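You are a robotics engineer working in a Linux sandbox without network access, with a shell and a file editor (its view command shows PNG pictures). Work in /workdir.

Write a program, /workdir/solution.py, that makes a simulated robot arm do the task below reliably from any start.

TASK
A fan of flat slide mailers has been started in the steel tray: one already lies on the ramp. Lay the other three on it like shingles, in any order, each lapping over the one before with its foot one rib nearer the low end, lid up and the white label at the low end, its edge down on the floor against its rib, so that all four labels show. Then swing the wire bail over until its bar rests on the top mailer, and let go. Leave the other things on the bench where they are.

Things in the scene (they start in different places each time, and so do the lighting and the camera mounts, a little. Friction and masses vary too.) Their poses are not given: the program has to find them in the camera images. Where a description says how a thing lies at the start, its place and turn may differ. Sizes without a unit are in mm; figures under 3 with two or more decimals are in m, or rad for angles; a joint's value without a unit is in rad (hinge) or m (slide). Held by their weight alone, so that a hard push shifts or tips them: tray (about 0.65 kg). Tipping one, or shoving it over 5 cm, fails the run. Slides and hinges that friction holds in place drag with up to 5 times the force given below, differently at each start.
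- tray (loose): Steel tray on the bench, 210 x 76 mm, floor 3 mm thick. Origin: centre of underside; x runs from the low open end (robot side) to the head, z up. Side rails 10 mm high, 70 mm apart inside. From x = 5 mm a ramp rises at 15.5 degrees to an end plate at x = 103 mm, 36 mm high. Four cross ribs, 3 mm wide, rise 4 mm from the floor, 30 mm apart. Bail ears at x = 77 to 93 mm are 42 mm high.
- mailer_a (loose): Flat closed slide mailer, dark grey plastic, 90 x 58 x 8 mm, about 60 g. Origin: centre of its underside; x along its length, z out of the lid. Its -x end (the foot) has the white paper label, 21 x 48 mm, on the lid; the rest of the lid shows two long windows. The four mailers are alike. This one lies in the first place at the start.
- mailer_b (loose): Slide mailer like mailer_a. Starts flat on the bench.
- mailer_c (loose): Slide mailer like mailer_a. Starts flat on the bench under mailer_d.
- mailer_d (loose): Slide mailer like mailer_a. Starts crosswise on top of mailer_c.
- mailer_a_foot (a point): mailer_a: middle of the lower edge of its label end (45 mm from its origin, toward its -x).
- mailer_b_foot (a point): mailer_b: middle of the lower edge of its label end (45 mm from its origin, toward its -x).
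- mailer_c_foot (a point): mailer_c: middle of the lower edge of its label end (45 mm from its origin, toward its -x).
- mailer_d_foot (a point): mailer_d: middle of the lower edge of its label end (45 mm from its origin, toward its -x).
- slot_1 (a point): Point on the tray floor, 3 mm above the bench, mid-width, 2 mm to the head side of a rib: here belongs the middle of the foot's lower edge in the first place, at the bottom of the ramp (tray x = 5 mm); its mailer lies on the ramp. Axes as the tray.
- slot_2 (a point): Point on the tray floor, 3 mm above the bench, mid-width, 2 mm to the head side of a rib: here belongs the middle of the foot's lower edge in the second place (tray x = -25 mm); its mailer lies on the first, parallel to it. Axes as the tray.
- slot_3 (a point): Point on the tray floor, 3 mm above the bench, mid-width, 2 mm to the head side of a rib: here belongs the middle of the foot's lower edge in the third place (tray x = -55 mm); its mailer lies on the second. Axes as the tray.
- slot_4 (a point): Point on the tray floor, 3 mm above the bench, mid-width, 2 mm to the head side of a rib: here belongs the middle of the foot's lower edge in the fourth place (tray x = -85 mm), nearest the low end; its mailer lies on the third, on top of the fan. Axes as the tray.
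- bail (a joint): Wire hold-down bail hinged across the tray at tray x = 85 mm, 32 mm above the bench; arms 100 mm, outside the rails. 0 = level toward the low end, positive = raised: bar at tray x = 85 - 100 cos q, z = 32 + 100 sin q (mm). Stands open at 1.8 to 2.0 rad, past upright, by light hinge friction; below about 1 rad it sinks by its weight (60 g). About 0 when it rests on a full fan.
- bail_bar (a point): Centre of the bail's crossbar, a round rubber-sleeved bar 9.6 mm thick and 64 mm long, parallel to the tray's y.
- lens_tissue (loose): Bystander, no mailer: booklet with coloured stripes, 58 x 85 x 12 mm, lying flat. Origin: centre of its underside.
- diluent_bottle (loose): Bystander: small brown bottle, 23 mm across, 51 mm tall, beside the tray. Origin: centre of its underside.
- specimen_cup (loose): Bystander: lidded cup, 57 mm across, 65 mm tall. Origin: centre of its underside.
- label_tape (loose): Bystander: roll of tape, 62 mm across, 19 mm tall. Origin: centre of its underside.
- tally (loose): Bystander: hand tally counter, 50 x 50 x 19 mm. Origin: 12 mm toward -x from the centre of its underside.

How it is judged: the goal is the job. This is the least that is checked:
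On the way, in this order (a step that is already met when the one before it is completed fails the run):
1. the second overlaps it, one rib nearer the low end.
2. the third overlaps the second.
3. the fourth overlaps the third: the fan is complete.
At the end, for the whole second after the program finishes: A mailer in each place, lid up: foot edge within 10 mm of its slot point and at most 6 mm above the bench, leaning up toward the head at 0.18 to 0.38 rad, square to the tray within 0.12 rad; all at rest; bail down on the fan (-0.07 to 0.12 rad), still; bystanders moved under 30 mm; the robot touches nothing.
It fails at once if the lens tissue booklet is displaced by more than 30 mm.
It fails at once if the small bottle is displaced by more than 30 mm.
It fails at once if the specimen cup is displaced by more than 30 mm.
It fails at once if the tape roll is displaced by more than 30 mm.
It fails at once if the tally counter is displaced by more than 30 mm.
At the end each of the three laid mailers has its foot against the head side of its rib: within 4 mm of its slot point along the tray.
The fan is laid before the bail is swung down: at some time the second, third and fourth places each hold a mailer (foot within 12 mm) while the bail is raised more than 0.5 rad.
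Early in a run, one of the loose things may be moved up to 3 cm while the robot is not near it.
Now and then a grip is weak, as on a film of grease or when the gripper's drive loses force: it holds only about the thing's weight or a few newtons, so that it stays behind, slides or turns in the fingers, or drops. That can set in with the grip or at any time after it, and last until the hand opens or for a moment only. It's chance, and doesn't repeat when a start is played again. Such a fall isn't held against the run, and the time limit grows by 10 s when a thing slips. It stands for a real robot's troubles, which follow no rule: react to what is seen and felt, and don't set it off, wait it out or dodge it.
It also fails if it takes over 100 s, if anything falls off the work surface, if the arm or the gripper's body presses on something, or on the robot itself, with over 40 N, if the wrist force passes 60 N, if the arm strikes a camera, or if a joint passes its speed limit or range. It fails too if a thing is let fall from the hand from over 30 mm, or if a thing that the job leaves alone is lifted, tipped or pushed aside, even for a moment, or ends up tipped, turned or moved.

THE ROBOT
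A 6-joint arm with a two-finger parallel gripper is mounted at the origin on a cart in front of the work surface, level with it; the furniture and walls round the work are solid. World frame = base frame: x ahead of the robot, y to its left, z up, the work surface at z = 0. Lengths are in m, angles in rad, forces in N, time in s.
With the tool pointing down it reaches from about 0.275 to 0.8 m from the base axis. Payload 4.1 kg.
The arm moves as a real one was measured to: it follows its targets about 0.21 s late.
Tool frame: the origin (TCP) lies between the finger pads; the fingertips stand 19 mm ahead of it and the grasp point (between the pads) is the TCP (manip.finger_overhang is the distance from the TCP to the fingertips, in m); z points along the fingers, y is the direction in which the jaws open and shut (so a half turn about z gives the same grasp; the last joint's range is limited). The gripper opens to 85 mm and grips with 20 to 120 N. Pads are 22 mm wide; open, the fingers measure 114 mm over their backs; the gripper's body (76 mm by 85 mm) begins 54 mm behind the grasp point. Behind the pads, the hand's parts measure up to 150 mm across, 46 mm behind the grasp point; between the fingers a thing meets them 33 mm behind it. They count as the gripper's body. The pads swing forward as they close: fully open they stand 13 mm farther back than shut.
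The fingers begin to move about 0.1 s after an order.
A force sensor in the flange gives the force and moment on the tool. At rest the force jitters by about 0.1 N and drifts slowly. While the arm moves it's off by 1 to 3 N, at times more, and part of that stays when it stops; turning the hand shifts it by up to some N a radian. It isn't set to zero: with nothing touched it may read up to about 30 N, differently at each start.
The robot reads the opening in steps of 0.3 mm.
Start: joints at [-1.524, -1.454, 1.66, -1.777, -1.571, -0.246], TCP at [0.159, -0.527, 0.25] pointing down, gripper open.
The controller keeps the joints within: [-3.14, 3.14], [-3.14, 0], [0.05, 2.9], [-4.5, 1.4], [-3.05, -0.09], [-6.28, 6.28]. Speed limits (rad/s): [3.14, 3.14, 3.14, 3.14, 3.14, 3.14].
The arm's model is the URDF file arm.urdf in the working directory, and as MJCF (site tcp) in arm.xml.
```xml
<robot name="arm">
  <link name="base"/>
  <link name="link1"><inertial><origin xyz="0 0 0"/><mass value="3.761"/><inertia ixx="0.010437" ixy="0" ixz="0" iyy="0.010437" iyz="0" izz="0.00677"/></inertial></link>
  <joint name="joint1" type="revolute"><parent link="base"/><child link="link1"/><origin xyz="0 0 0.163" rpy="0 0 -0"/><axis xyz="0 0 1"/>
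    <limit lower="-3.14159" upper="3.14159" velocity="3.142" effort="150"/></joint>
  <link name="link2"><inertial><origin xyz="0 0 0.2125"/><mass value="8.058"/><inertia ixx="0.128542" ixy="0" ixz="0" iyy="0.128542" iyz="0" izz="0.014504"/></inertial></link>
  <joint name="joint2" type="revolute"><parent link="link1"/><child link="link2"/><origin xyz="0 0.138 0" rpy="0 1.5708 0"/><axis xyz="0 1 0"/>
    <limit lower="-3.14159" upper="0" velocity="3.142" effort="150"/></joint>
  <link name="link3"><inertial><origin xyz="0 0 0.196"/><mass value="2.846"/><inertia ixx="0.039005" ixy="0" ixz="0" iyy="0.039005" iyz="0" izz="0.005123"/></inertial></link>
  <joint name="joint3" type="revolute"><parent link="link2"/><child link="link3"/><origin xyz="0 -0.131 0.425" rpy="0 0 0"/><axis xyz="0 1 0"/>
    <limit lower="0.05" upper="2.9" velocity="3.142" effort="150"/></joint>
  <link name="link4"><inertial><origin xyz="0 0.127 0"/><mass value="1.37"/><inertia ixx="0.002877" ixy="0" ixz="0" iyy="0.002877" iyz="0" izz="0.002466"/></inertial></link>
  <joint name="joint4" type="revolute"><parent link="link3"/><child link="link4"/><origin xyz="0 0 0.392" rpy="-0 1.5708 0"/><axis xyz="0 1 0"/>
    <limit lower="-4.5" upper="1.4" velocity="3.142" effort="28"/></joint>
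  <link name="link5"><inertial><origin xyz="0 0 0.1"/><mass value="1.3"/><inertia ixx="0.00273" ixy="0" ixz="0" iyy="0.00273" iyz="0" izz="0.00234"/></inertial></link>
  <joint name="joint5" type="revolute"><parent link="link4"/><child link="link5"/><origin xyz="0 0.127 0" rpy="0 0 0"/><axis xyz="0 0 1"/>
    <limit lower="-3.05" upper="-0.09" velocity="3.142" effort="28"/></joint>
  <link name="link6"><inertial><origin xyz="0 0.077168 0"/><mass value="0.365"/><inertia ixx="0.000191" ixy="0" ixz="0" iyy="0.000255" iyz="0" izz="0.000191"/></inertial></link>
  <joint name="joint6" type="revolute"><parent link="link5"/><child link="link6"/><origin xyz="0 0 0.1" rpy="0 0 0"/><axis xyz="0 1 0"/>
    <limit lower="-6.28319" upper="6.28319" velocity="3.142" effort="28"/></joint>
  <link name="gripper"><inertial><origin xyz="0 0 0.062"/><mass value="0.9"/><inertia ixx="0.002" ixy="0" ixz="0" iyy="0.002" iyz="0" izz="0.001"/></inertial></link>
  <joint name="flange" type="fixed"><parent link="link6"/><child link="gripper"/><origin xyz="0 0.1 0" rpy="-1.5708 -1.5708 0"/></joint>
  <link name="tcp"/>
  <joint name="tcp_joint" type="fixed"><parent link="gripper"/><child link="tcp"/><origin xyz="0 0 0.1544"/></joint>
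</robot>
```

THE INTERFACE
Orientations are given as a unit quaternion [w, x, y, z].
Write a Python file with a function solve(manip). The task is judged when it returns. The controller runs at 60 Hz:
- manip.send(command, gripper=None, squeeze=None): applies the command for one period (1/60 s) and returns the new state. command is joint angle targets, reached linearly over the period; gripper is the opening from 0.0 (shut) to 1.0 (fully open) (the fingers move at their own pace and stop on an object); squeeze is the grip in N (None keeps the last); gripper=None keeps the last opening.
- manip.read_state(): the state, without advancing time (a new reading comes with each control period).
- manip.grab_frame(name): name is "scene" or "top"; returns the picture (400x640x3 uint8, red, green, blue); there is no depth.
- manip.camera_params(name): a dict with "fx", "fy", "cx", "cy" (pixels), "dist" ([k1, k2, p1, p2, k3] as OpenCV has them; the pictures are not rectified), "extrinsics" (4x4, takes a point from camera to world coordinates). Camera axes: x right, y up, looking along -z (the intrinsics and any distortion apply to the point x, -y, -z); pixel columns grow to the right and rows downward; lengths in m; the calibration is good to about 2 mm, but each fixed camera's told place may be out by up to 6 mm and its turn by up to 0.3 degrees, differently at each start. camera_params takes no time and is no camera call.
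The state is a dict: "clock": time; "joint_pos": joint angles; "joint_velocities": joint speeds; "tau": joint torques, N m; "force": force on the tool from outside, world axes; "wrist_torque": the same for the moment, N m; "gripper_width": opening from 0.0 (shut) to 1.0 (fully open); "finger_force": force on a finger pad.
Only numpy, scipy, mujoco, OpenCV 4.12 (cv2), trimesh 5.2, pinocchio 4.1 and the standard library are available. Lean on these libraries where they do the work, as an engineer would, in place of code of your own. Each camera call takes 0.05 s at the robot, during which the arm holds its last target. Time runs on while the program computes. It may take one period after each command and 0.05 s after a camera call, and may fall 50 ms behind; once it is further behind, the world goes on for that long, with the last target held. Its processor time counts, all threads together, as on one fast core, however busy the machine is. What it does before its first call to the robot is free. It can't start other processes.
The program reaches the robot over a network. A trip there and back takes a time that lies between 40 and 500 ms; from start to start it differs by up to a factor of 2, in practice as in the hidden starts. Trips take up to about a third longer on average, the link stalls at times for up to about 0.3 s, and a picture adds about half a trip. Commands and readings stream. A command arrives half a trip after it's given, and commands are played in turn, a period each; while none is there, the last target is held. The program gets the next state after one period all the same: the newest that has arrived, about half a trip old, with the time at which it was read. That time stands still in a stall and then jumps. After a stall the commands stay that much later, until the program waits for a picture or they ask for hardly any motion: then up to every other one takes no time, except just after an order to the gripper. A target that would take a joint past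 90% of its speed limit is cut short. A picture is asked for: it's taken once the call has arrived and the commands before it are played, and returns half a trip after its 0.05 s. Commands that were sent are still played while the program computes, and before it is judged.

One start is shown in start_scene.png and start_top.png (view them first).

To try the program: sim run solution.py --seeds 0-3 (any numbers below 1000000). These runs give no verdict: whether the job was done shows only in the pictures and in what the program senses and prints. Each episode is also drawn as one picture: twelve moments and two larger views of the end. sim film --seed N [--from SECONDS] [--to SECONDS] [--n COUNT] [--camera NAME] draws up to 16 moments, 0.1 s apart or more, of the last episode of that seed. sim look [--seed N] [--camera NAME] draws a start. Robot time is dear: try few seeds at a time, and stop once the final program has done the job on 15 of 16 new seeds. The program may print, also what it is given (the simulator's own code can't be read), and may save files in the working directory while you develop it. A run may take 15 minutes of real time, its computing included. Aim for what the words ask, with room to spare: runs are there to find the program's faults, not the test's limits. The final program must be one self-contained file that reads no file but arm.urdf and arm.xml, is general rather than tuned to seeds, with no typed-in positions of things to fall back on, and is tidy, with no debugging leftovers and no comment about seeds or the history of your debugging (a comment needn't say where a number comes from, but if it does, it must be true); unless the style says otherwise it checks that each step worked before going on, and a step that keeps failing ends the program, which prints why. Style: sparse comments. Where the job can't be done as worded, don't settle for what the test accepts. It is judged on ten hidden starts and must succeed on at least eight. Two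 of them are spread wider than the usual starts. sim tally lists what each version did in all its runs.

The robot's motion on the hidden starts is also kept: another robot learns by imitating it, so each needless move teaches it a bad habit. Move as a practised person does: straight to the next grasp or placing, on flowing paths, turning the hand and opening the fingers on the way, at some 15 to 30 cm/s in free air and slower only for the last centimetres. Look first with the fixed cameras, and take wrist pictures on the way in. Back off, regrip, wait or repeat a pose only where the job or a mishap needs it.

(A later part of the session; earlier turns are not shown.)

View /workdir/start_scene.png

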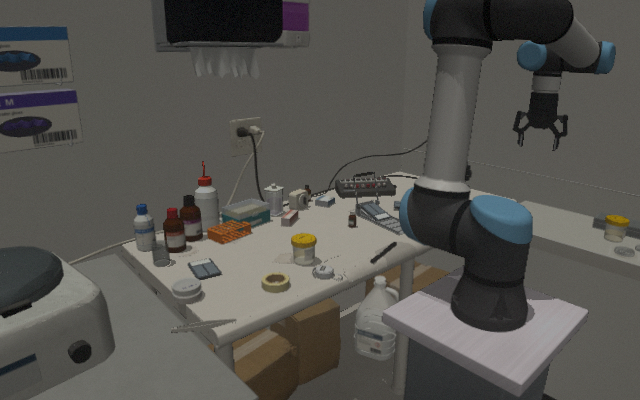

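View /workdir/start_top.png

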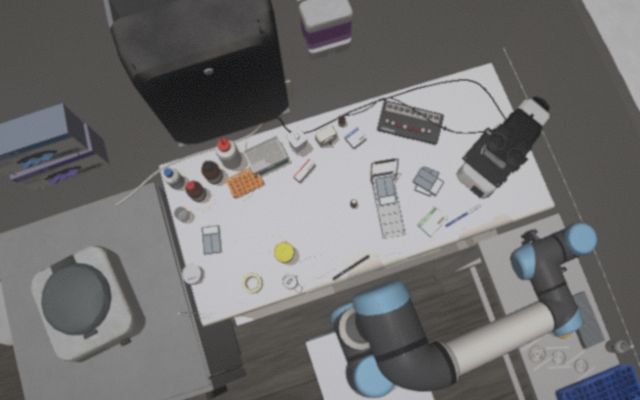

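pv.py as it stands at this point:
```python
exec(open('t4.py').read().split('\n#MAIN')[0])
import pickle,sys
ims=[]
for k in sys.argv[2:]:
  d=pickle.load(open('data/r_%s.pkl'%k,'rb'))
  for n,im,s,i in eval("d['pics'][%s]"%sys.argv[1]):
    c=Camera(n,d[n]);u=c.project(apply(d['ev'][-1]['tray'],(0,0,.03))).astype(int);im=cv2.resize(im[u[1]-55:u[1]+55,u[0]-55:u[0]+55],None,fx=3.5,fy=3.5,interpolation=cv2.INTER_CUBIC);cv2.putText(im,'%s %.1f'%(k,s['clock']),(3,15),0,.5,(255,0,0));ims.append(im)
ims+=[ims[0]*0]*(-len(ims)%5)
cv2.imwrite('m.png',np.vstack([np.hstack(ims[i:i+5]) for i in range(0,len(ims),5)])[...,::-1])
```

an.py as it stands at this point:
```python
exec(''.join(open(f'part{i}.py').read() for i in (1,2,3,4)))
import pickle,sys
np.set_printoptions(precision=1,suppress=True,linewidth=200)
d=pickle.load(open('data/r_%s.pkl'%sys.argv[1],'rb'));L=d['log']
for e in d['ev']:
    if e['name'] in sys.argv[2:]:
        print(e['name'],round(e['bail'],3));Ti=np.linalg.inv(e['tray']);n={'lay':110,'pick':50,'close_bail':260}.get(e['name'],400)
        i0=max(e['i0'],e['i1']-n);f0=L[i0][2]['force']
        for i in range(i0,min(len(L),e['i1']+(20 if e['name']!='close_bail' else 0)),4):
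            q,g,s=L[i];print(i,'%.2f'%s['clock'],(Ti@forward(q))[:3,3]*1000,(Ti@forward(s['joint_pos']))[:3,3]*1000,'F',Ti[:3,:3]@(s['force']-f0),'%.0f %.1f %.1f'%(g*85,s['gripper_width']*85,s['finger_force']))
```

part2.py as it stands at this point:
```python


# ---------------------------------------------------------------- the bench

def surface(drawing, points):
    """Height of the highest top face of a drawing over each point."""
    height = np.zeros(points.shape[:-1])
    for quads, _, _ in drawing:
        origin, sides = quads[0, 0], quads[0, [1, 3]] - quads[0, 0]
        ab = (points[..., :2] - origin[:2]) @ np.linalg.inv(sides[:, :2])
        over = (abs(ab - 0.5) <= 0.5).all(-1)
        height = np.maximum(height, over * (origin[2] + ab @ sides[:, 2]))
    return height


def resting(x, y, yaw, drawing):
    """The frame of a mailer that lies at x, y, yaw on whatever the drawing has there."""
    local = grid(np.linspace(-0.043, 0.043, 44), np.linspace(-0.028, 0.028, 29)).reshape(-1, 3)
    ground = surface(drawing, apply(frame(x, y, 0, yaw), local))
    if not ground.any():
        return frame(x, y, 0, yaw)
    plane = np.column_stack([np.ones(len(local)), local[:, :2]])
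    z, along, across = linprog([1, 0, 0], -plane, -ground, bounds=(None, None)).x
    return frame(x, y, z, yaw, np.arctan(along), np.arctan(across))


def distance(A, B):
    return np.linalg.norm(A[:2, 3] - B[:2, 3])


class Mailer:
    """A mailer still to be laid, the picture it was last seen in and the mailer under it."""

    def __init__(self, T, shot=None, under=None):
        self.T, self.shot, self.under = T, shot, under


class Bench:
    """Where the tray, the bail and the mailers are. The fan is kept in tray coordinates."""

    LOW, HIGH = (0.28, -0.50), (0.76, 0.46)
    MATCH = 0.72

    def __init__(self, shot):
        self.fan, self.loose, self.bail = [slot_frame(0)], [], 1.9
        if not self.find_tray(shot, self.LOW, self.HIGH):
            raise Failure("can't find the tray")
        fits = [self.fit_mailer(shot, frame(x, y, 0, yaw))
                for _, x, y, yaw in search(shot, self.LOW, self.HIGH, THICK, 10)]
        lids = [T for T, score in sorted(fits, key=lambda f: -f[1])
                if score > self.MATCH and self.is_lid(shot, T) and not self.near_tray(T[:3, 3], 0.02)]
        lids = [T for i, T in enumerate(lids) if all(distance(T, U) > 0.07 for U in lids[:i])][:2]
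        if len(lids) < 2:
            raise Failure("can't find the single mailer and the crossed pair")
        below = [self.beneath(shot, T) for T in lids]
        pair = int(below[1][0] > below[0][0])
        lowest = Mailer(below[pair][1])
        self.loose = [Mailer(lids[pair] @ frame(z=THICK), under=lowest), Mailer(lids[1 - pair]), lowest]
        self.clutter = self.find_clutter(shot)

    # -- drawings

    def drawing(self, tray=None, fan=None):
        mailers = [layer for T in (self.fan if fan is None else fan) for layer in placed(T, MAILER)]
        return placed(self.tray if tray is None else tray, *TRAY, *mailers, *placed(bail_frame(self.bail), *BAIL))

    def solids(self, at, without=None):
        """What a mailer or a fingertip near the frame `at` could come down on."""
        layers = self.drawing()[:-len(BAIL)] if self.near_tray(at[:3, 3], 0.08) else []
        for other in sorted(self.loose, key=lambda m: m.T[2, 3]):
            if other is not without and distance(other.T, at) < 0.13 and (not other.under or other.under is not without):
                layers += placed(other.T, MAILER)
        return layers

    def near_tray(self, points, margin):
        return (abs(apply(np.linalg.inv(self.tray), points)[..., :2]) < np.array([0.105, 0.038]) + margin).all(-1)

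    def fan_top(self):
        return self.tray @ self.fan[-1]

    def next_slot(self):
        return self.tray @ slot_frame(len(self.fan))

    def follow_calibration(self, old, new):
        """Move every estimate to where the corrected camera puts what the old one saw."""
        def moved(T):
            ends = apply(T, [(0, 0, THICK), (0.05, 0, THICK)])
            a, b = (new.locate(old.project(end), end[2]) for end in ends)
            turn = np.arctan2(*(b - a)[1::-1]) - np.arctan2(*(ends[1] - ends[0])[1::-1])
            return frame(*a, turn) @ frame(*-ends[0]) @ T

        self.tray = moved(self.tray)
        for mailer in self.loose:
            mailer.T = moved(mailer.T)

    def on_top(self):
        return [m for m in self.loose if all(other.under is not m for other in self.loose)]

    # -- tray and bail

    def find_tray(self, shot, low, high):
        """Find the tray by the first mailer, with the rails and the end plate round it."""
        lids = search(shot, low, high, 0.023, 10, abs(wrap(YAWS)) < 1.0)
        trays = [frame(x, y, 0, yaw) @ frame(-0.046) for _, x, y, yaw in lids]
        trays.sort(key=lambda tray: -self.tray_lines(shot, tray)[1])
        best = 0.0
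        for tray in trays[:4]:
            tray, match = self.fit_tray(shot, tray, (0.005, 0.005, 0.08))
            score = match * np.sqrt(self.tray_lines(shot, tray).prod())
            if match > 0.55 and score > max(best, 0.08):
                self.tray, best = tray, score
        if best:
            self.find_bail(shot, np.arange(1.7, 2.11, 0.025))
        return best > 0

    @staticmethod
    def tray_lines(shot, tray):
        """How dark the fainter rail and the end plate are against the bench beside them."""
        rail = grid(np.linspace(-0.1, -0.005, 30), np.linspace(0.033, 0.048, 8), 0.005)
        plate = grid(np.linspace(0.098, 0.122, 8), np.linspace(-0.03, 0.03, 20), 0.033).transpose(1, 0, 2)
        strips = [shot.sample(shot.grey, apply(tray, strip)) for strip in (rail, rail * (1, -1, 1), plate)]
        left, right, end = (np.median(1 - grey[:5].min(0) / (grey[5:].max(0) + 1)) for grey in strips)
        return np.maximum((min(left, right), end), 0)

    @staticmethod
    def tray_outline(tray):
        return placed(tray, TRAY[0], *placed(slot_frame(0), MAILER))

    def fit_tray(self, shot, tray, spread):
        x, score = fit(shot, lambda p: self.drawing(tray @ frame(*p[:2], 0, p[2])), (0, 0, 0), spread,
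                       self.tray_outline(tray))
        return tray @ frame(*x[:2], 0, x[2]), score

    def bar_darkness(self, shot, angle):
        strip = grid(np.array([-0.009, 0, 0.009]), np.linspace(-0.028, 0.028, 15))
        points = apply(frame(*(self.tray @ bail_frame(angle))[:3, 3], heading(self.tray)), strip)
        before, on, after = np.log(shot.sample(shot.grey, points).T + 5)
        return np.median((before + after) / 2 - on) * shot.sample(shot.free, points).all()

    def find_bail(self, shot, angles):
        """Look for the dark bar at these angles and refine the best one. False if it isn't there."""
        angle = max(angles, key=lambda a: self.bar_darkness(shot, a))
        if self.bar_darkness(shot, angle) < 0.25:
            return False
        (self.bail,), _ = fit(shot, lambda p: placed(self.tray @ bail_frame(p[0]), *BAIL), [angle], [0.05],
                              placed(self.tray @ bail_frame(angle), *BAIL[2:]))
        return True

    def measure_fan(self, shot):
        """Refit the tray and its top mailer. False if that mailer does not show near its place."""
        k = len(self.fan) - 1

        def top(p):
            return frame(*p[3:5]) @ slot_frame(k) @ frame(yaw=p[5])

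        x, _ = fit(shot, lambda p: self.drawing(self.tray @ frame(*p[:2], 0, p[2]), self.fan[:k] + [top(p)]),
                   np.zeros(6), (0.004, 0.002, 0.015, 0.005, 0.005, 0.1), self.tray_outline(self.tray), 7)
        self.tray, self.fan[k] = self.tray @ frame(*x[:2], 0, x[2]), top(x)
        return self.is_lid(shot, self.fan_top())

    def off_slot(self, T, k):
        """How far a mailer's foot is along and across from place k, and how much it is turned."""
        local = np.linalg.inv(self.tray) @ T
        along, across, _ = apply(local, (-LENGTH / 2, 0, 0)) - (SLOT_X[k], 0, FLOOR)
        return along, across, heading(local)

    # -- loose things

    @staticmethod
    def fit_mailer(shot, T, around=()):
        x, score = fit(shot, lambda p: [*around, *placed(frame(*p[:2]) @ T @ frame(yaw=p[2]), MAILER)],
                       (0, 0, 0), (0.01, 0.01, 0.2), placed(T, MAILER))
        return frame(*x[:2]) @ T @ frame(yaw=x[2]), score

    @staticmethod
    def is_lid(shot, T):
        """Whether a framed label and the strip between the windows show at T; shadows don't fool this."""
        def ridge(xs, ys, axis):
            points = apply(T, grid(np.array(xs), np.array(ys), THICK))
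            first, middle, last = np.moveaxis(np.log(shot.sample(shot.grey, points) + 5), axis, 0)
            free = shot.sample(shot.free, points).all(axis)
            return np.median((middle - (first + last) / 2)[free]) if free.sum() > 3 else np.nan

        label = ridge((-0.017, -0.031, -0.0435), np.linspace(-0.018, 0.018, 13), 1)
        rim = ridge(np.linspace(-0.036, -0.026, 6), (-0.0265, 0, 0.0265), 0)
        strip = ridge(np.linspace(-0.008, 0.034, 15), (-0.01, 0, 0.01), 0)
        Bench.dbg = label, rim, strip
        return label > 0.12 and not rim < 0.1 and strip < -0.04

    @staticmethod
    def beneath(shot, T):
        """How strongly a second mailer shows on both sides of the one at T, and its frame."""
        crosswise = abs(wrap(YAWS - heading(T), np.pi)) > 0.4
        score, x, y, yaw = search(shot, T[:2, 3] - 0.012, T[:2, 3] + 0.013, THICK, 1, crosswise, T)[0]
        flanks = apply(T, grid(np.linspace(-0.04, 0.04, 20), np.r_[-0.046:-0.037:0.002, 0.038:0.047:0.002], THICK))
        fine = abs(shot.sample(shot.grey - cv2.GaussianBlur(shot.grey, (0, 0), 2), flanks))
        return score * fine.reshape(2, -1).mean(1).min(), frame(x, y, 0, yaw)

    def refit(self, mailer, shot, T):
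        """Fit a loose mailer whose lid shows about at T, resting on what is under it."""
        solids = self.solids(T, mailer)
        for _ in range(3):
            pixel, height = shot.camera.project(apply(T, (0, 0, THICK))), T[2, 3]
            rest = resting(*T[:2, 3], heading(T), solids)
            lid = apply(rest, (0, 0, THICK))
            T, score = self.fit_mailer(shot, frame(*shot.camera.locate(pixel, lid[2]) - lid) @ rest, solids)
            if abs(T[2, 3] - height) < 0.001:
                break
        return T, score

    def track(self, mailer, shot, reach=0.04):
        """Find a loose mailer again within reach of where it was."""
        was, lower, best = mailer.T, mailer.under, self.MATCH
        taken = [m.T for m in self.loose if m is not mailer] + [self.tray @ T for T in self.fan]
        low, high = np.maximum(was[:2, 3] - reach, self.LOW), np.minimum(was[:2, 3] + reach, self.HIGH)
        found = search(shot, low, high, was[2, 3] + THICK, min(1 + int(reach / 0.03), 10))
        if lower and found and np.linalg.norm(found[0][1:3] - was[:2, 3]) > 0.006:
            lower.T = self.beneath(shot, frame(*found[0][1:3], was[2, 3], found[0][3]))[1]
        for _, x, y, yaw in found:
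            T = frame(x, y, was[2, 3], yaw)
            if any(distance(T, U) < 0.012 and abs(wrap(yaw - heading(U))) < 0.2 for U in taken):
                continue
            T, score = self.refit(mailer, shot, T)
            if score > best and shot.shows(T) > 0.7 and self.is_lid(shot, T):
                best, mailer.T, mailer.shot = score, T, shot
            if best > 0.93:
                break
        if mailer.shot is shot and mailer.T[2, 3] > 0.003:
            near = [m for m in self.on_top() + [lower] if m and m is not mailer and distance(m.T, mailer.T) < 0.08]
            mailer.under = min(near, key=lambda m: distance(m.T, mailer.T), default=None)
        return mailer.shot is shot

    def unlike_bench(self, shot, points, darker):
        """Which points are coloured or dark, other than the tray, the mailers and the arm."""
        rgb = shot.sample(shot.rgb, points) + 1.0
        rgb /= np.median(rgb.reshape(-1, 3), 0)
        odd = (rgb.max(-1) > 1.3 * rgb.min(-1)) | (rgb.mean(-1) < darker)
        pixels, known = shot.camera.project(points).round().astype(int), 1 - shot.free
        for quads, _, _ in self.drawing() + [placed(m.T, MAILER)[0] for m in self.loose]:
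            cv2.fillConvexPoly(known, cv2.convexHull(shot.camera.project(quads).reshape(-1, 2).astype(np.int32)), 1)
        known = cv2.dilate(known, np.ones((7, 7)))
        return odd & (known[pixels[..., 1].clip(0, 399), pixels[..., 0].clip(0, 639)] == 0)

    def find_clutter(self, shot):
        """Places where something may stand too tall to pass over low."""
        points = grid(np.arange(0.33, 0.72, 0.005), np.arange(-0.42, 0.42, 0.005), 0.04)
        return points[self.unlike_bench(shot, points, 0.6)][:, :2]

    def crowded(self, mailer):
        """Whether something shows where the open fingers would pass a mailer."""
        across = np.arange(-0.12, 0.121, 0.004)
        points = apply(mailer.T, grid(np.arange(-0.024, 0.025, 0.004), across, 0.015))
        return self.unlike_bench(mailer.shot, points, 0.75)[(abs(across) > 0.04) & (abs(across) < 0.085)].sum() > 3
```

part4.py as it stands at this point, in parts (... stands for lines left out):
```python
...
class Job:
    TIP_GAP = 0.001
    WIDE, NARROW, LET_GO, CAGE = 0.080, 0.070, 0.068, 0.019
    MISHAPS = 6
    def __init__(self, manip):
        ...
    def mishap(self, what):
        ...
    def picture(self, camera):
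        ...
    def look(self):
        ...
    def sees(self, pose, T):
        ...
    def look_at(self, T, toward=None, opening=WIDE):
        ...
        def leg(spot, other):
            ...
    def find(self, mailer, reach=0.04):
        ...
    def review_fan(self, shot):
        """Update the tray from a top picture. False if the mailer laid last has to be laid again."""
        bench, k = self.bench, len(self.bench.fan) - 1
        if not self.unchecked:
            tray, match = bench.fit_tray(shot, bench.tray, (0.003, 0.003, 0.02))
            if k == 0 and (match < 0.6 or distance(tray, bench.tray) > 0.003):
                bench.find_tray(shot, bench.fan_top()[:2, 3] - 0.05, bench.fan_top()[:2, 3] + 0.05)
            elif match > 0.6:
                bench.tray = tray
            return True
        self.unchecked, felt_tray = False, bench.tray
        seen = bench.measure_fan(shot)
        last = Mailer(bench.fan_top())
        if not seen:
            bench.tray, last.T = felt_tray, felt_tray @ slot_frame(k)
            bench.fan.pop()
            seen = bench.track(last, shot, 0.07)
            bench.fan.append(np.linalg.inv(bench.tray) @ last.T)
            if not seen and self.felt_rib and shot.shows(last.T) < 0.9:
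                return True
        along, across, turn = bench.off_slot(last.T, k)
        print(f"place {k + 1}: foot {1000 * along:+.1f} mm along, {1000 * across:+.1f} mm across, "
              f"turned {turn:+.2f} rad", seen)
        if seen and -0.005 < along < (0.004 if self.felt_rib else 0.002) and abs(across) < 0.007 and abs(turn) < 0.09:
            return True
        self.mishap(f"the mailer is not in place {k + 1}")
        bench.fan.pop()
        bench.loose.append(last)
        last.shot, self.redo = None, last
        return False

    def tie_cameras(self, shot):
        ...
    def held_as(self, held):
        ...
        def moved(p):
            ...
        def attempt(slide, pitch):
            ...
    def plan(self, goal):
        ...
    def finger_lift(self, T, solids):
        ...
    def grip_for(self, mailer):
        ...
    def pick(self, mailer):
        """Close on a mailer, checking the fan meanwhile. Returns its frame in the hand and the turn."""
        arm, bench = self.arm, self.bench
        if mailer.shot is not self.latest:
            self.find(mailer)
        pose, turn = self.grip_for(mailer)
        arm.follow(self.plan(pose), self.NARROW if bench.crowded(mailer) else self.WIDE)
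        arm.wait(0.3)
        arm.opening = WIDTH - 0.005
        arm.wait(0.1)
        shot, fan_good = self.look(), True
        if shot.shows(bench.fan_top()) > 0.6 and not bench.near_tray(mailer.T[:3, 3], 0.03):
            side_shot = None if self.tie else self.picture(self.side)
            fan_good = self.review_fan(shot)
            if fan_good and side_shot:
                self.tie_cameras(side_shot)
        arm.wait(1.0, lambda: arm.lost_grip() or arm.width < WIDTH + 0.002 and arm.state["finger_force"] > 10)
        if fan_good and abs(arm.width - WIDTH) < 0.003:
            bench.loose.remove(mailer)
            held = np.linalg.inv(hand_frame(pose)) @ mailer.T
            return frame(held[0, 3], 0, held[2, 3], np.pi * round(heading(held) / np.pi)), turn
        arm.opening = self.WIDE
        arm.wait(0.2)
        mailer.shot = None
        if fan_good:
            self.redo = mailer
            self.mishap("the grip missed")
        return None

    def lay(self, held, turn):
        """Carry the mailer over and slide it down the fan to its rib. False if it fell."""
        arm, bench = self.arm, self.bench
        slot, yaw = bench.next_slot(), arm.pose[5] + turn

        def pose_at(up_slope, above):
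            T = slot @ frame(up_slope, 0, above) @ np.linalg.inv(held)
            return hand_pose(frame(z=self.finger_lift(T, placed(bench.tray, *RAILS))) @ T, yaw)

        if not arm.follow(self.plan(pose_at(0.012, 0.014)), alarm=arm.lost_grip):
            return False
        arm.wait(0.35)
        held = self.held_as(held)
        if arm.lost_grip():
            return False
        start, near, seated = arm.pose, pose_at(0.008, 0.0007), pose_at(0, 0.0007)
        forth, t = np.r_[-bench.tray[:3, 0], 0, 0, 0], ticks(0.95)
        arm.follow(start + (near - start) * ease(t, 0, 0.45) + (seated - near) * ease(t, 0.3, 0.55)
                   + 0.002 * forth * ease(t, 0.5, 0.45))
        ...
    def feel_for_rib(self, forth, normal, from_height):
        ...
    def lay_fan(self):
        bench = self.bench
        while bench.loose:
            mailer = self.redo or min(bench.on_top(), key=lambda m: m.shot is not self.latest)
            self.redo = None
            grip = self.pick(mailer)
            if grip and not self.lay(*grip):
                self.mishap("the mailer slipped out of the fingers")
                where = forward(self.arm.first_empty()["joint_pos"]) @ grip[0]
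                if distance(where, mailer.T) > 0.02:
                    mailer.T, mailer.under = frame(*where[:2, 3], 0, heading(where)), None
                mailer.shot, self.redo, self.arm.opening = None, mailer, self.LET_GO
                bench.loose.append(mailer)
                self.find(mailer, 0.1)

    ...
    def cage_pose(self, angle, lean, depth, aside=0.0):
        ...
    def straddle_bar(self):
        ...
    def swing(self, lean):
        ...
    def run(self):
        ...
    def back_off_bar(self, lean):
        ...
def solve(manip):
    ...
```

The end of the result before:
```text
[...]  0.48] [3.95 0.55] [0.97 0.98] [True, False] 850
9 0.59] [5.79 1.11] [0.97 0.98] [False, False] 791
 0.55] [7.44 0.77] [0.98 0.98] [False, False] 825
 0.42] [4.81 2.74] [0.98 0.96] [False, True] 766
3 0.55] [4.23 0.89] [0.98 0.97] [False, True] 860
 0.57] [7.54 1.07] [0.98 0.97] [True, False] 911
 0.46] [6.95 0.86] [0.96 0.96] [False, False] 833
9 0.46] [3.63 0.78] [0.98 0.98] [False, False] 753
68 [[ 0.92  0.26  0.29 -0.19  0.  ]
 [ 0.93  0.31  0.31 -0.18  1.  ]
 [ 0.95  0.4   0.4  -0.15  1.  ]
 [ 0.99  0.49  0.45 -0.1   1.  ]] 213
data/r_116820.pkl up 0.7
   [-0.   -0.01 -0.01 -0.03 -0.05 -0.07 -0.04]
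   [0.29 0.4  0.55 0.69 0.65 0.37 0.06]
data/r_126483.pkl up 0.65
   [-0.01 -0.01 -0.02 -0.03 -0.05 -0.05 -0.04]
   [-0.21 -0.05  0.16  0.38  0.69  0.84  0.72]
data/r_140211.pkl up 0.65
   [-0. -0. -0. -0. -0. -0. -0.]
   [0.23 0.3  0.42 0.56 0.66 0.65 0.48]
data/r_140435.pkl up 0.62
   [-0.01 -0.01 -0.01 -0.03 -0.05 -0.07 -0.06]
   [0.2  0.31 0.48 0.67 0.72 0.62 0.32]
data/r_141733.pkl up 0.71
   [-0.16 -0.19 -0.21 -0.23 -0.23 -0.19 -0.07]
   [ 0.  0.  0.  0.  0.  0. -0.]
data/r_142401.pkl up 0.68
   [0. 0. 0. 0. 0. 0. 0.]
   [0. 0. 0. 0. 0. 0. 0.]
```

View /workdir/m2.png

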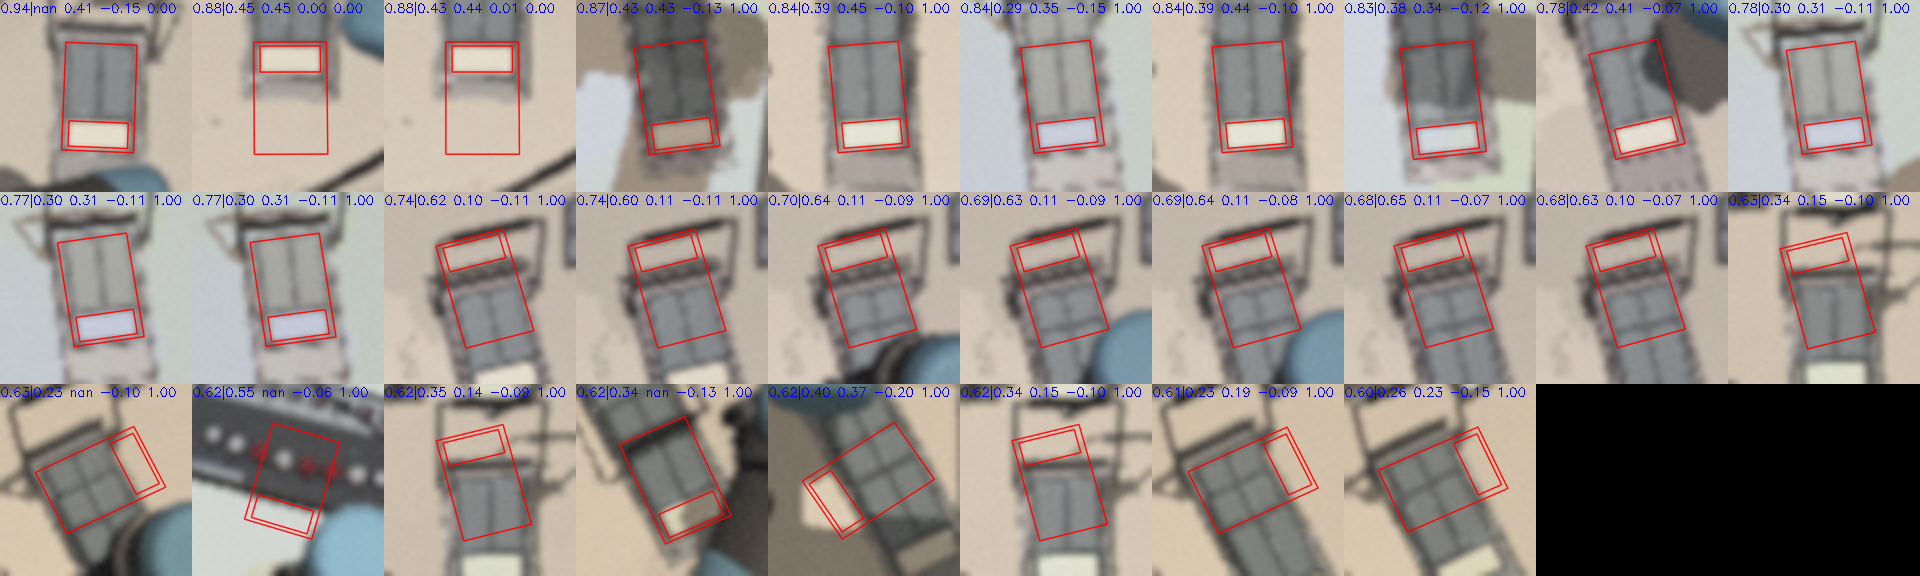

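```bash
cd /workdir; python3 - <<'E'
s=open('part2.py').read()
s=s.replace("        Bench.dbg = label, rim, strip\n        return label > 0.12 and not rim < 0.1 and strip < -0.04","        return np.fmin(label, rim) > 0.17 and strip < -0.04")
s=s.replace("        return np.median((before + after) / 2 - on) * shot.sample(shot.free, points).all()","        free = shot.sample(shot.free, points).all(1)\n        return np.median(((before + after) / 2 - on)[free]) if free.sum() > 4 else 0.0")
s=s.replace("self.bar_darkness(shot, angle) < 0.25","self.bar_darkness(shot, angle) < 0.3")
s=s.replace("self.T, self.shot, self.under = T, shot, under","self.T, self.shot, self.under, self.fallen = T, shot, under, False")
open('part2.py','w').write(s)
s=open('part4.py').read()
s=s.replace('''        arm.opening = WIDTH - 0.005
        arm.wait(0.1)
''','''        if mailer.fallen and not self.close_gently():
            return self.missed(mailer)
        arm.opening = WIDTH - 0.005
        arm.wait(0.1)
''')
s=s.replace('''        arm.opening = self.WIDE
        arm.wait(0.2)
        mailer.shot = None
        if fan_good:
            self.redo = mailer
            self.mishap("the grip missed")
        return None
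''','''        if fan_good:
            return self.missed(mailer)
        arm.opening, mailer.shot = self.WIDE, None
        arm.wait(0.2)
        return None

    def close_gently(self):
        """The pads advance as they close: stop if they meet something that a fallen mailer lies by."""
        arm = self.arm
        arm.wait(1.0, arm.arrived)
        free = arm.state["force"][2]
        while arm.opening > WIDTH + 0.002:
            arm.opening -= 0.025 / RATE
            arm.step(arm.pose)
            if arm.state["force"][2] - free > 10:
                return False
        return True

    def missed(self, mailer):
        self.arm.opening = self.WIDE
        self.arm.wait(0.2)
        mailer.shot, mailer.fallen, self.redo = None, True, mailer
        self.mishap("the grip missed")
''')
s=s.replace("mailer.T, mailer.under = frame(*where[:2, 3], 0, heading(where)), None","mailer.T, mailer.under, mailer.fallen = frame(*where[:2, 3], 0, heading(where)), None, True")
s=s.replace("last.shot, self.redo = None, last","last.shot, last.fallen, self.redo = None, True, last")
open('part4.py','w').write(s)
E
cat part[1-4].py wrap.py > dev.py; sim run dev.py --seeds 3,4,6,7 | grep -v drawn
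```

```text
seed 3: ran (29.16 s, 0.71 s of it while the program computed)
  peaks (forces smoothed over 0.04 s; joint_speed as a share of its limit): {'wrist_N': 6.22, 'joint_speed': 0.81}
  printed:
      [find 0.2-2.8]
      [pick 0.2-5.1]
    feel 2.18 0.09
      [lay 5.1-8.9]
    place 2: foot +0.8 mm along, +0.6 mm across, turned +0.01 rad True
      [pick 8.9-11.1]
    feel 2.22 0.15
      [lay 11.1-14.5]
    place 3: foot +1.1 mm along, +0.3 mm across, turned -0.01 rad True
      [pick 14.5-17.2]
    feel 2.31 -0.12
      [lay 17.2-20.9]
      [swing 23.2-25.9]
    bail [np.float32(-0.33), np.float32(-0.23), np.float32(-0.08), np.float32(0.17), np.float32(0.52), np.float32(0.8), np.float32(0.89)] [-0.00085296  0.00011533]
    the fan is laid and the bail is down
    log 141733
seed 4: ran (28.29 s, 0.68 s of it while the program computed)
  peaks (forces smoothed over 0.04 s; joint_speed as a share of its limit): {'wrist_N': 5.38, 'joint_speed': 0.75}
  printed:
      [find 0.1-2.5]
    tie [-0.00221227  0.00036692] 0.9488766310391775
      [pick 0.1-4.4]
    held [-0.0009  0.0004  0.0156] 0.93 0.56
    feel 1.4 -0.44
      [lay 4.4-8.6]
    place 2: foot +2.2 mm along, +0.5 mm across, turned -0.01 rad True
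      [pick 8.6-10.9]
    held [-0.0001  0.0009  0.0114] 0.93 0.54
    feel 1.94 -0.76
      [lay 10.9-14.6]
    place 3: foot +1.4 mm along, +0.9 mm across, turned -0.01 rad True
      [pick 14.6-16.8]
    feel 2.0 -0.44
      [lay 16.8-20.4]
    place 4: foot -0.3 mm along, -0.9 mm across, turned +0.03 rad True
      [swing 22.6-25.3]
    bail [np.float32(-0.24), np.float32(-0.13), np.float32(0.04), np.float32(0.27), np.float32(0.57), np.float32(0.84), np.float32(0.82)] [-0.00264768  0.00146137]
    the fan is laid and the bail is down
    log 142401
seed 6: ran (34.44 s, 0.64 s of it while the program computed)
  peaks (forces smoothed over 0.04 s; joint_speed as a share of its limit): {'wrist_N': 9.13, 'joint_speed': 0.62}
  printed:
      [find 0.1-4.5]
    tie [-0.00655251  0.00408342] 0.9320375804105336
      [pick 0.1-6.4]
    held [ 0.001  -0.0001 -0.0068] 0.92 0.57
    feel 0.99 -0.21
      [lay 6.4-11.3]
    place 2: foot +1.6 mm along, +0.5 mm across, turned -0.01 rad True
      [pick 11.3-14.1]
    held [-0.0007  0.0016 -0.0154] 0.91 0.52
    feel 1.67 -0.46
      [lay 14.1-18.5]
    place 3: foot +1.6 mm along, +0.2 mm across, turned -0.00 rad True
      [pick 18.5-21.8]
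    feel 1.7 -0.91
      [lay 21.8-26.6]
    place 4: foot +0.2 mm along, +0.6 mm across, turned +0.00 rad True
      [swing 28.8-31.3]
    bail [np.float32(0.35), np.float32(0.42), np.float32(0.48), np.float32(0.44), np.float32(0.31), np.float32(0.11), np.float32(-0.07)] [-0.00016064 -0.00070982]
    the fan is laid and the bail is down
    log 124600
seed 7: ran (28.99 s, 0.78 s of it while the program computed)
  peaks (forces smoothed over 0.04 s; joint_speed as a share of its limit): {'wrist_N': 5.94, 'joint_speed': 0.73}
  printed:
      [find 0.1-2.5]
    tie [ 0.00528619 -0.0056403 ] 0.9528906300643266
      [pick 0.1-4.3]
    held [ 0.0064 -0.0031  0.0023] 0.87 0.54
    the mailer has moved in the fingers
    feel 1.64 -0.55
      [lay 4.3-8.8]
    place 2: foot +1.4 mm along, +1.4 mm across, turned +0.00 rad True
      [pick 8.8-11.1]
    held [0.0018 0.0006 0.0123] 0.88 0.54
    feel 1.5 -0.5
      [lay 11.1-14.9]
    place 3: foot +0.5 mm along, +1.9 mm across, turned -0.00 rad True
      [pick 14.9-17.3]
    held [-0.0005 -0.0016  0.0014] 0.86 0.54
    feel 2.05 0.06
      [lay 17.3-21.2]
    place 4: foot -0.3 mm along, +1.1 mm across, turned +0.02 rad True
      [swing 23.4-26.0]
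    bail [np.float32(-0.24), np.float32(-0.19), np.float32(-0.04), np.float32(0.2), np.float32(0.51), np.float32(0.74), np.float32(0.76)] [-0.00175903  0.00050042]
    the fan is laid and the bail is down
    log 141531
4 run
```

```bash
cd /workdir; export OMP_NUM_THREADS=1; python3 pv.py -5: 141733 142401 124600 141531; python3 an.py 142401 swing | cut -c1-110; python3 - <<'E'
exec(open('/workdir/obs.py').read().split('\n#MAIN')[0])
for k in (141733,142401,124600,141531):
    d=pickle.load(open(f'data/r_{k}.pkl','rb'));L=d['log'];print(k)
    for e in d['ev']:
        if e['name']=='lay':
            seg=L[e['i1']-90:e['i1']];X=np.array([(np.linalg.inv(e['tray'])@forward(s[2]['joint_pos']))[0,3] for s in seg]);F=np.array([s[2]['force']@e['tray'][:3,0] for s in seg]);F-=np.median(F[:25])
            i=np.nonzero(np.convolve(F>.8,np.ones(5),'valid')>=5)[0];print('  pushed',round((X[i[0]]-X[-1])*1000,1) if len(i) else None,e['tray'][:2,3].round(4),round(heading(e['tray']),3))
E
```

View /workdir/m.png

```text
swing 0.038
1179 22.68 [118.9   1.4 129.9] [118.9   1.4 130.1] F [0. 0. 0.] 19 40.1 0.0
1183 22.74 [118.7   1.4 130. ] [118.9   1.4 130. ] F [-0.1  0.1  0.1] 19 40.1 0.0
1187 22.81 [117.8   1.2 130.2] [118.9   1.4 130. ] F [-0.3 -0.1  0.1] 19 40.1 0.0
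1191 22.88 [115.8   0.9 130.8] [118.9   1.4 130. ] F [ 0.1 -0.1 -0.1] 19 36.6 0.0
1195 22.94 [112.5   0.5 131.7] [118.8   1.3 130. ] F [ 0.3 -0.1 -0.3] 19 26.8 0.0
1199 23.00 [107.9   0.2 132.8] [118.4   1.3 130.1] F [ 0.1  0.3 -0.2] 19 19.4 0.0
1203 23.06 [102.    0.1 134. ] [117.6   1.2 130.2] F [0.3 0.1 0.1] 19 19.1 0.0
1207 23.14 [ 95.    0.  134.9] [115.4   0.9 130.9] F [ 0.5 -0.  -0.8] 19 19.1 0.4
1211 23.20 [ 87.1   0.  135.4] [113.1   0.7 131.6] F [2. 1. 1.] 19 19.1 0.7
1215 23.27 [ 78.8   0.  135.3] [108.6   0.4 132.7] F [2.2 0.8 0.8] 19 19.1 0.6
1219 23.34 [ 70.5   0.  134.4] [103.4   0.2 133.7] F [1.9 0.4 0.1] 19 19.1 0.5
1223 23.40 [ 62.3   0.  132.9] [ 97.9   0.  134.4] F [1.6 0.  0.3] 19 19.1 0.5
1227 23.48 [ 54.2  -0.  130.7] [ 90.   -0.1 135. ] F [ 1.4 -0.4  0.7] 19 19.1 0.4
1231 23.54 [ 46.4  -0.  127.9] [ 82.4  -0.2 135. ] F [0.8 0.4 0.1] 19 19.1 0.4
1235 23.61 [ 38.7  -0.  124.7] [ 74.5  -0.2 134.3] F [ 0.5 -0.2  0.1] 19 19.1 0.3
1239 23.68 [ 31.9  -0.  121. ] [ 66.5  -0.2 133.1] F [ 0.3 -0.5  1.1] 19 19.1 0.3
1243 23.74 [ 25.3  -0.  116.7] [ 58.5  -0.2 131.2] F [ 0.4 -0.4  1.1] 19 19.1 0.3
1247 23.81 [ 19.2  -0.  111.8] [ 50.7  -0.3 128.7] F [ 0.8 -0.9  1.1] 19 19.1 0.2
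1251 23.88 [ 13.5  -0.  106.5] [ 43.2  -0.3 125.7] F [0.5 0.  1.6] 19 19.1 0.2
1255 23.93 [  8.3  -0.  100.6] [ 37.   -0.3 122.6] F [ 0.3 -0.7  0.2] 19 19.1 0.2
1259 24.01 [ 3.6  0.  94.4] [ 29.4  -0.3 118. ] F [-0.1  0.6  1. ] 19 19.1 0.2
1263 24.07 [-0.5  0.  87.8] [ 23.1  -0.3 113.4] F [0.4 0.4 1.5] 19 19.1 0.2
1267 24.14 [-4.4  0.  80.7] [ 17.3  -0.3 108.2] F [0.7 0.4 1.3] 19 19.1 0.1
1271 24.21 [-7.6  0.  73.4] [ 11.9  -0.3 102.6] F [-0.   0.   0.8] 19 19.1 0.1
1275 24.27 [-10.7   0.   68.4] [ 7.  -0.3 96.5] F [-0.3 -0.3  1.3] 19 19.1 0.1
1279 24.34 [-12.9   0.   63.8] [ 2.5 -0.2 90. ] F [-0.3 -0.4  0.8] 19 19.1 0.1
1283 24.40 [-14.4   0.   59.9] [-1.1 -0.2 84.2] F [-0.1 -0.1  0.7] 19 19.1 0.1
1287 24.48 [-15.4   0.   56.8] [-5.2 -0.2 77.1] F [0.2 0.1 0.3] 19 19.1 0.1
1291 24.54 [-15.9   0.   54.7] [-8.3 -0.1 71.6] F [-0.6 -0.1  1. ] 19 19.1 0.2
1295 24.59 [-16.2  -0.   53.4] [-10.2  -0.2  68. ] F [ 0.2 -0.1  0.2] 19 19.1 0.5
1299 24.68 [-16.3  -0.   52.9] [-12.6  -0.1  62.7] F [0.5 0.3 0.1] 19 19.1 0.6
1303 24.73 [-16.3  -0.   52.7] [-13.7  -0.1  60.2] F [0.5 0.  0.3] 19 19.1 0.6
1307 24.81 [-16.3   0.   52.7] [-14.9  -0.1  56.9] F [ 0.8 -0.5  0.7] 19 19.1 0.6
1311 24.87 [-16.3   0.   52.7] [-15.4  -0.1  55.4] F [ 0.6 -0.6  0.4] 19 19.1 0.6
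1315 24.94 [-16.3   0.   52.7] [-15.8  -0.1  54.2] F [ 0.5 -0.7  0.4] 19 19.1 0.6
1319 25.01 [-16.3   0.   52.7] [-16.   -0.1  53.5] F [ 0.4 -0.7  0.8] 19 19.1 0.6
1323 25.07 [-16.3   0.   52.7] [-16.1  -0.1  53.2] F [ 0.9 -0.6  0.8] 34 19.1 0.6
1327 25.13 [-16.3   0.   52.7] [-16.1  -0.1  53. ] F [ 0.9 -0.2  0.8] 34 19.1 0.6
1331 25.21 [-16.3   0.   52.7] [-16.2  -0.   52.9] F [ 0.8 -0.2  0.8] 34 19.1 0.6
1335 25.27 [-16.3   0.   52.8] [-16.2  -0.   52.8] F [-1.1  0.1  0.9] 34 22.6 0.0
1339 25.34 [-16.3   0.   54.8] [-16.3  -0.   52.8] F [-0.9 -0.   0.8] 34 32.2 0.0
1343 25.41 [-16.3   0.   62. ] [-16.3   0.   52.8] F [-0.7 -0.   1. ] 34 34.1 0.0
1347 25.48 [-16.3   0.   73.9] [-16.3   0.   52.9] F [-0.6 -0.1  0.4] 34 34.1 0.0
1351 25.53 [-16.3  -0.1  87.2] [-16.4   0.   53.6] F [-0.6 -0.5 -0.4] 34 34.1 0.0
141733
  pushed 1.6 [ 0.4764 -0.2141] -0.04
  pushed 1.8 [ 0.4738 -0.2146] -0.039
  pushed 1.3 [ 0.4714 -0.2142] -0.039
142401
  pushed 2.3 [ 0.4857 -0.1402] -0.257
  pushed 3.3 [ 0.4809 -0.1387] -0.245
  pushed 4.1 [ 0.4785 -0.1379] -0.235
124600
  pushed 1.1 [ 0.487  -0.1383] -0.126
  pushed 3.1 [ 0.4845 -0.138 ] -0.122
  pushed 1.2 [ 0.4811 -0.1375] -0.115
141531
  pushed 5.0 [ 0.546  -0.1524] -0.198
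  pushed 4.1 [ 0.5393 -0.1508] -0.186
  pushed 3.0 [ 0.5357 -0.1502] -0.18
```

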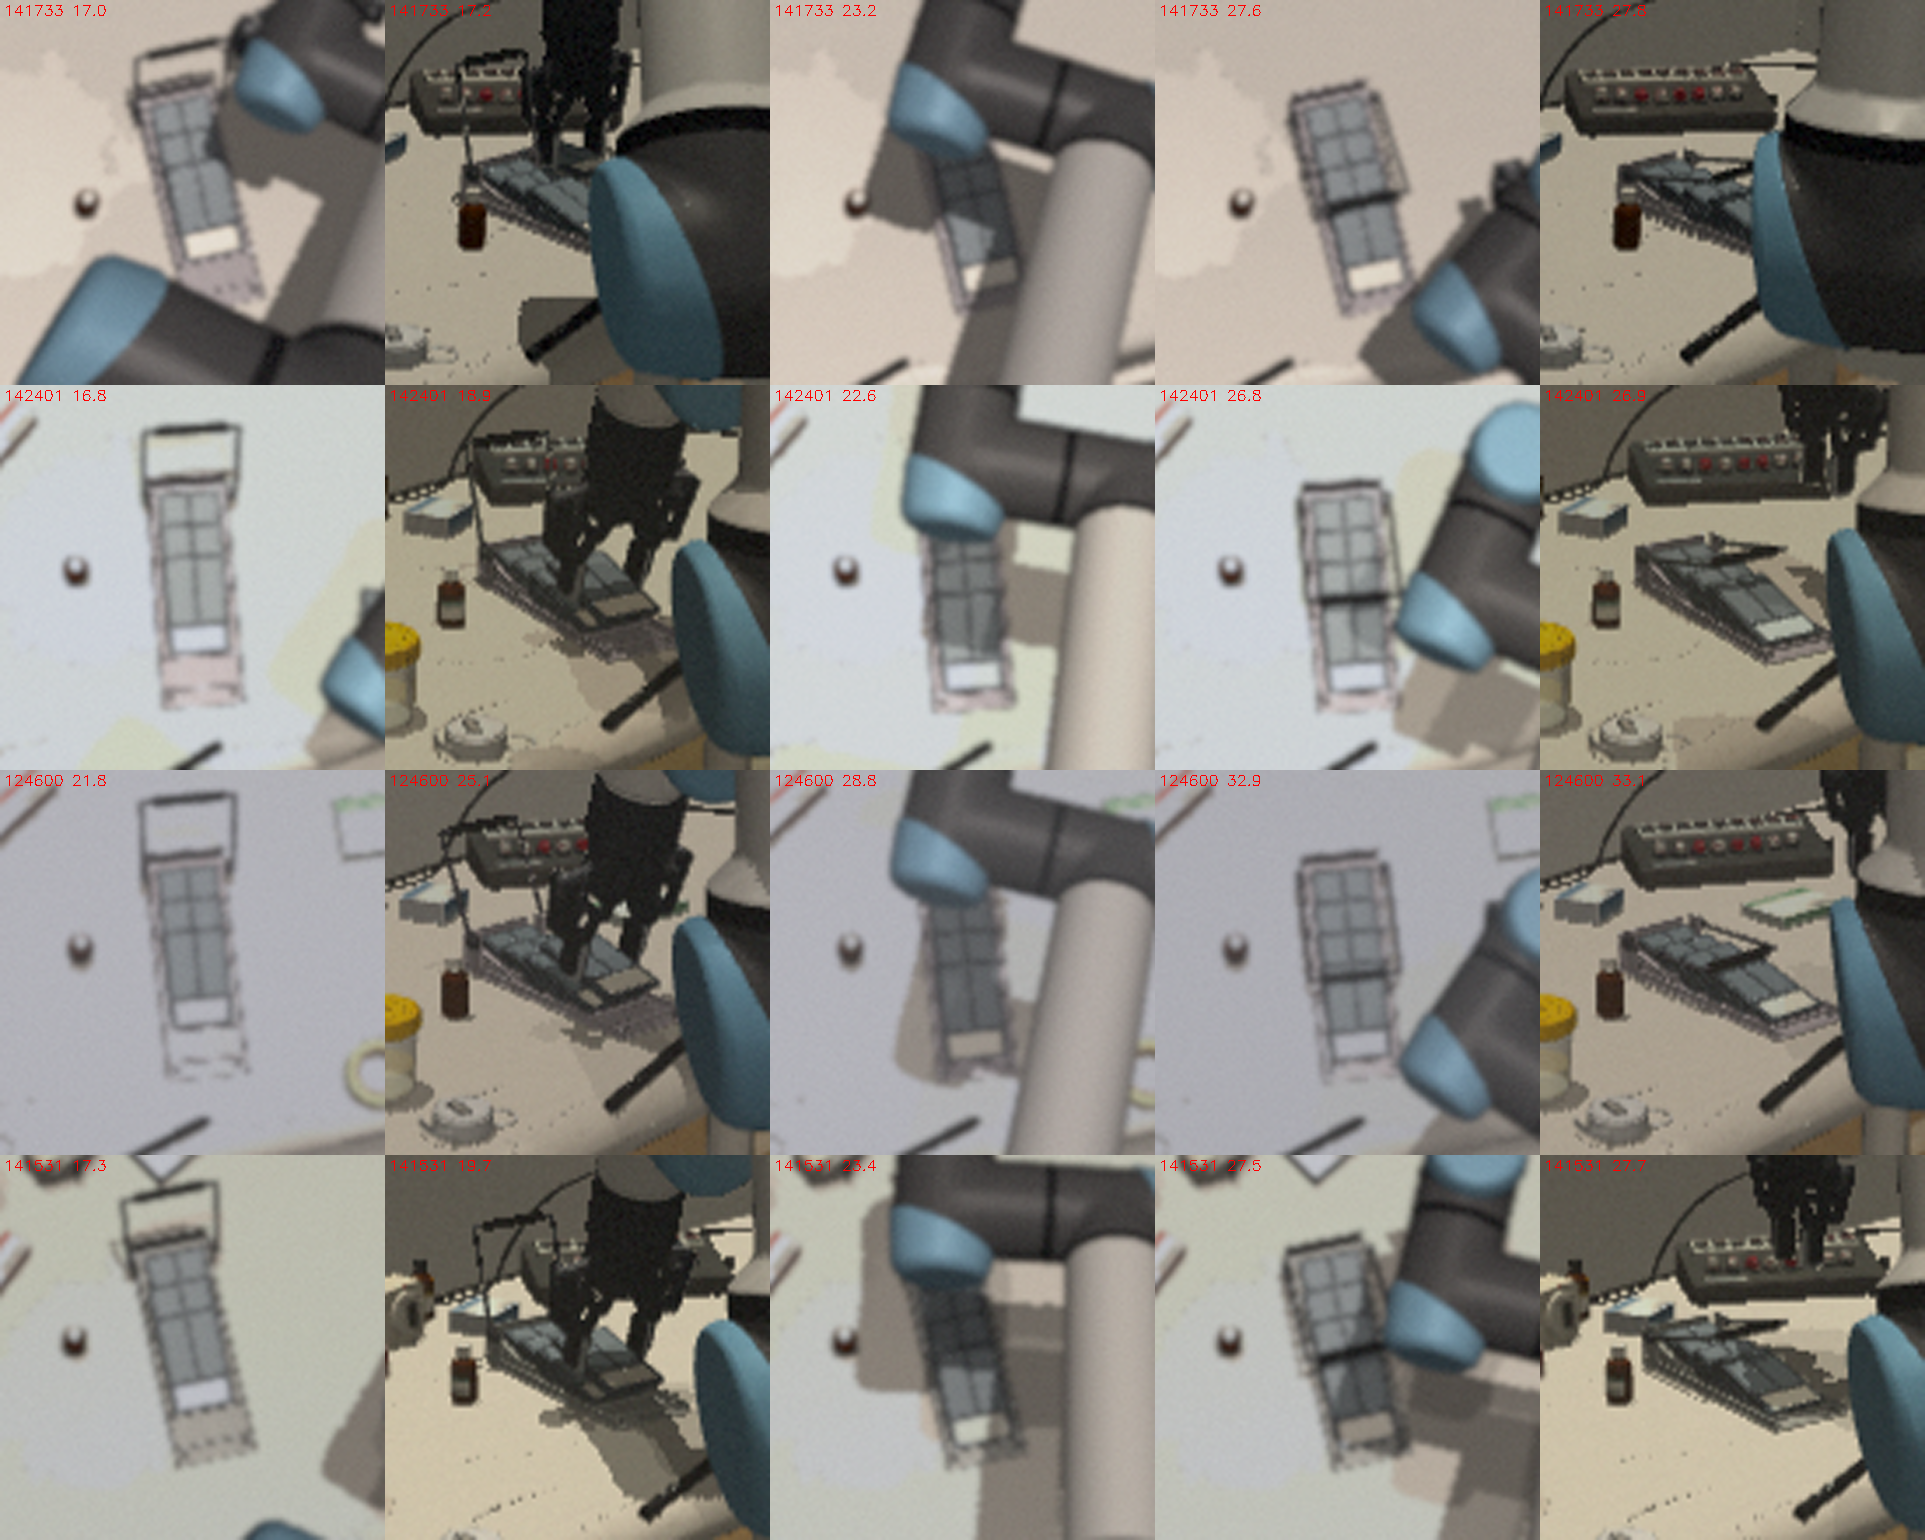

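```bash
cd /workdir; export OMP_NUM_THREADS=1; cat > t10.py <<'E'
exec(open('t4.py').read().split('\n#MAIN')[0])
np.set_printoptions(precision=2,suppress=True,linewidth=200)
out={'top':[],'scene':[]}
for d in starts():
    c=Camera('top',d['top']);s=Shot(c,d['top_i'],dict(joint_pos=Q0,gripper_width=1));s.mark_caps();b=Bench(s)
    def draw(p):
        L=list(TRAY);L[0]=box(-.105+p[3],.105,-.038,.038,0,FLOOR,-.12,-.5)
        L[2:6]=placed(frame(p[4]),*L[2:6]);L[6]=placed(frame(p[5]),L[6])[0];L[1]=placed(frame(y=-p[6]),L[1])[0];L[8]=placed(frame(y=p[7]),L[8])[0]
        return placed(b.tray@frame(*p[:2],0,p[2]),*L,*placed(slot_frame(0),MAILER),*placed(bail_frame(b.bail),*BAIL))
    x,m=fit(s,draw,np.zeros(8),[.005,.005,.03]+[.01]*5,placed(b.tray,box(-.11,.11,-.04,.04,0,.036,0,0)),8);out['top'].append(x*1000)
o=np.array(out['top']);print(o,'\n',np.median(o,0),o.std(0))
E
python3 t10.py
```

```text
[[ -0.36   0.08  -4.27   1.04   1.43   0.53  -1.47   0.16]
 [ -0.54   0.11   1.67   1.46   1.42  -0.53   0.22  -0.07]
 [ -0.32   0.53  -7.24   2.16   0.84  -2.14   1.25  -1.98]
 [ -0.5    0.03 -33.49   2.29   2.15   0.57  -3.39   0.48]
 [  0.     0.33  -0.88   0.88   0.63   1.1   -1.85  -1.41]
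 [ -0.97   0.45  -3.01   2.27   2.42  -0.32   0.39  -1.33]
 [ -0.52   0.47  -2.36   3.     2.63  -1.42  -0.59  -1.87]
 [ -0.58   0.41  -4.52   1.98   1.29  -0.96   0.8   -0.78]
 [ -0.66   0.49  -3.68   1.64   1.17  -1.64   0.15  -1.53]
 [ -0.58  -0.22   4.98   1.03   1.56  -1.17  -0.92   0.2 ]
 [ -0.13   0.48  -3.71   2.24   4.28  -0.17  -0.57  -1.96]
 [ -0.47   0.48  -7.95   1.62   1.15  -1.04   1.54  -1.2 ]
 [ -1.33   0.1    0.85   2.24   2.22  -0.15   0.06  -0.07]
 [ -1.51  -0.06   4.59   1.66   2.37  -1.75  -0.06   0.3 ]
 [ -0.09  -0.19   6.85   1.14  -1.85  -0.13  -1.33  -1.14]
 [  0.12  -0.07   4.6    0.96   0.8   -2.42  -1.09  -0.38]
 [  0.26   0.03  -3.48   1.29   0.66  -2.4   -1.15  -0.8 ]
 [ -0.02   0.36  -8.89   2.46   1.13  -1.36  -1.37  -2.71]
 [ -0.21   0.07  -2.23   2.73   1.61  -1.09  -0.28  -1.64]
 [  0.2   -0.02   1.03   3.12   0.73  -1.17  -0.85  -0.27]] 
 [-0.41  0.11 -2.69  1.82  1.35 -1.06 -0.58 -0.97] [0.46 0.25 8.21 0.67 1.14 0.96 1.11 0.89]
```

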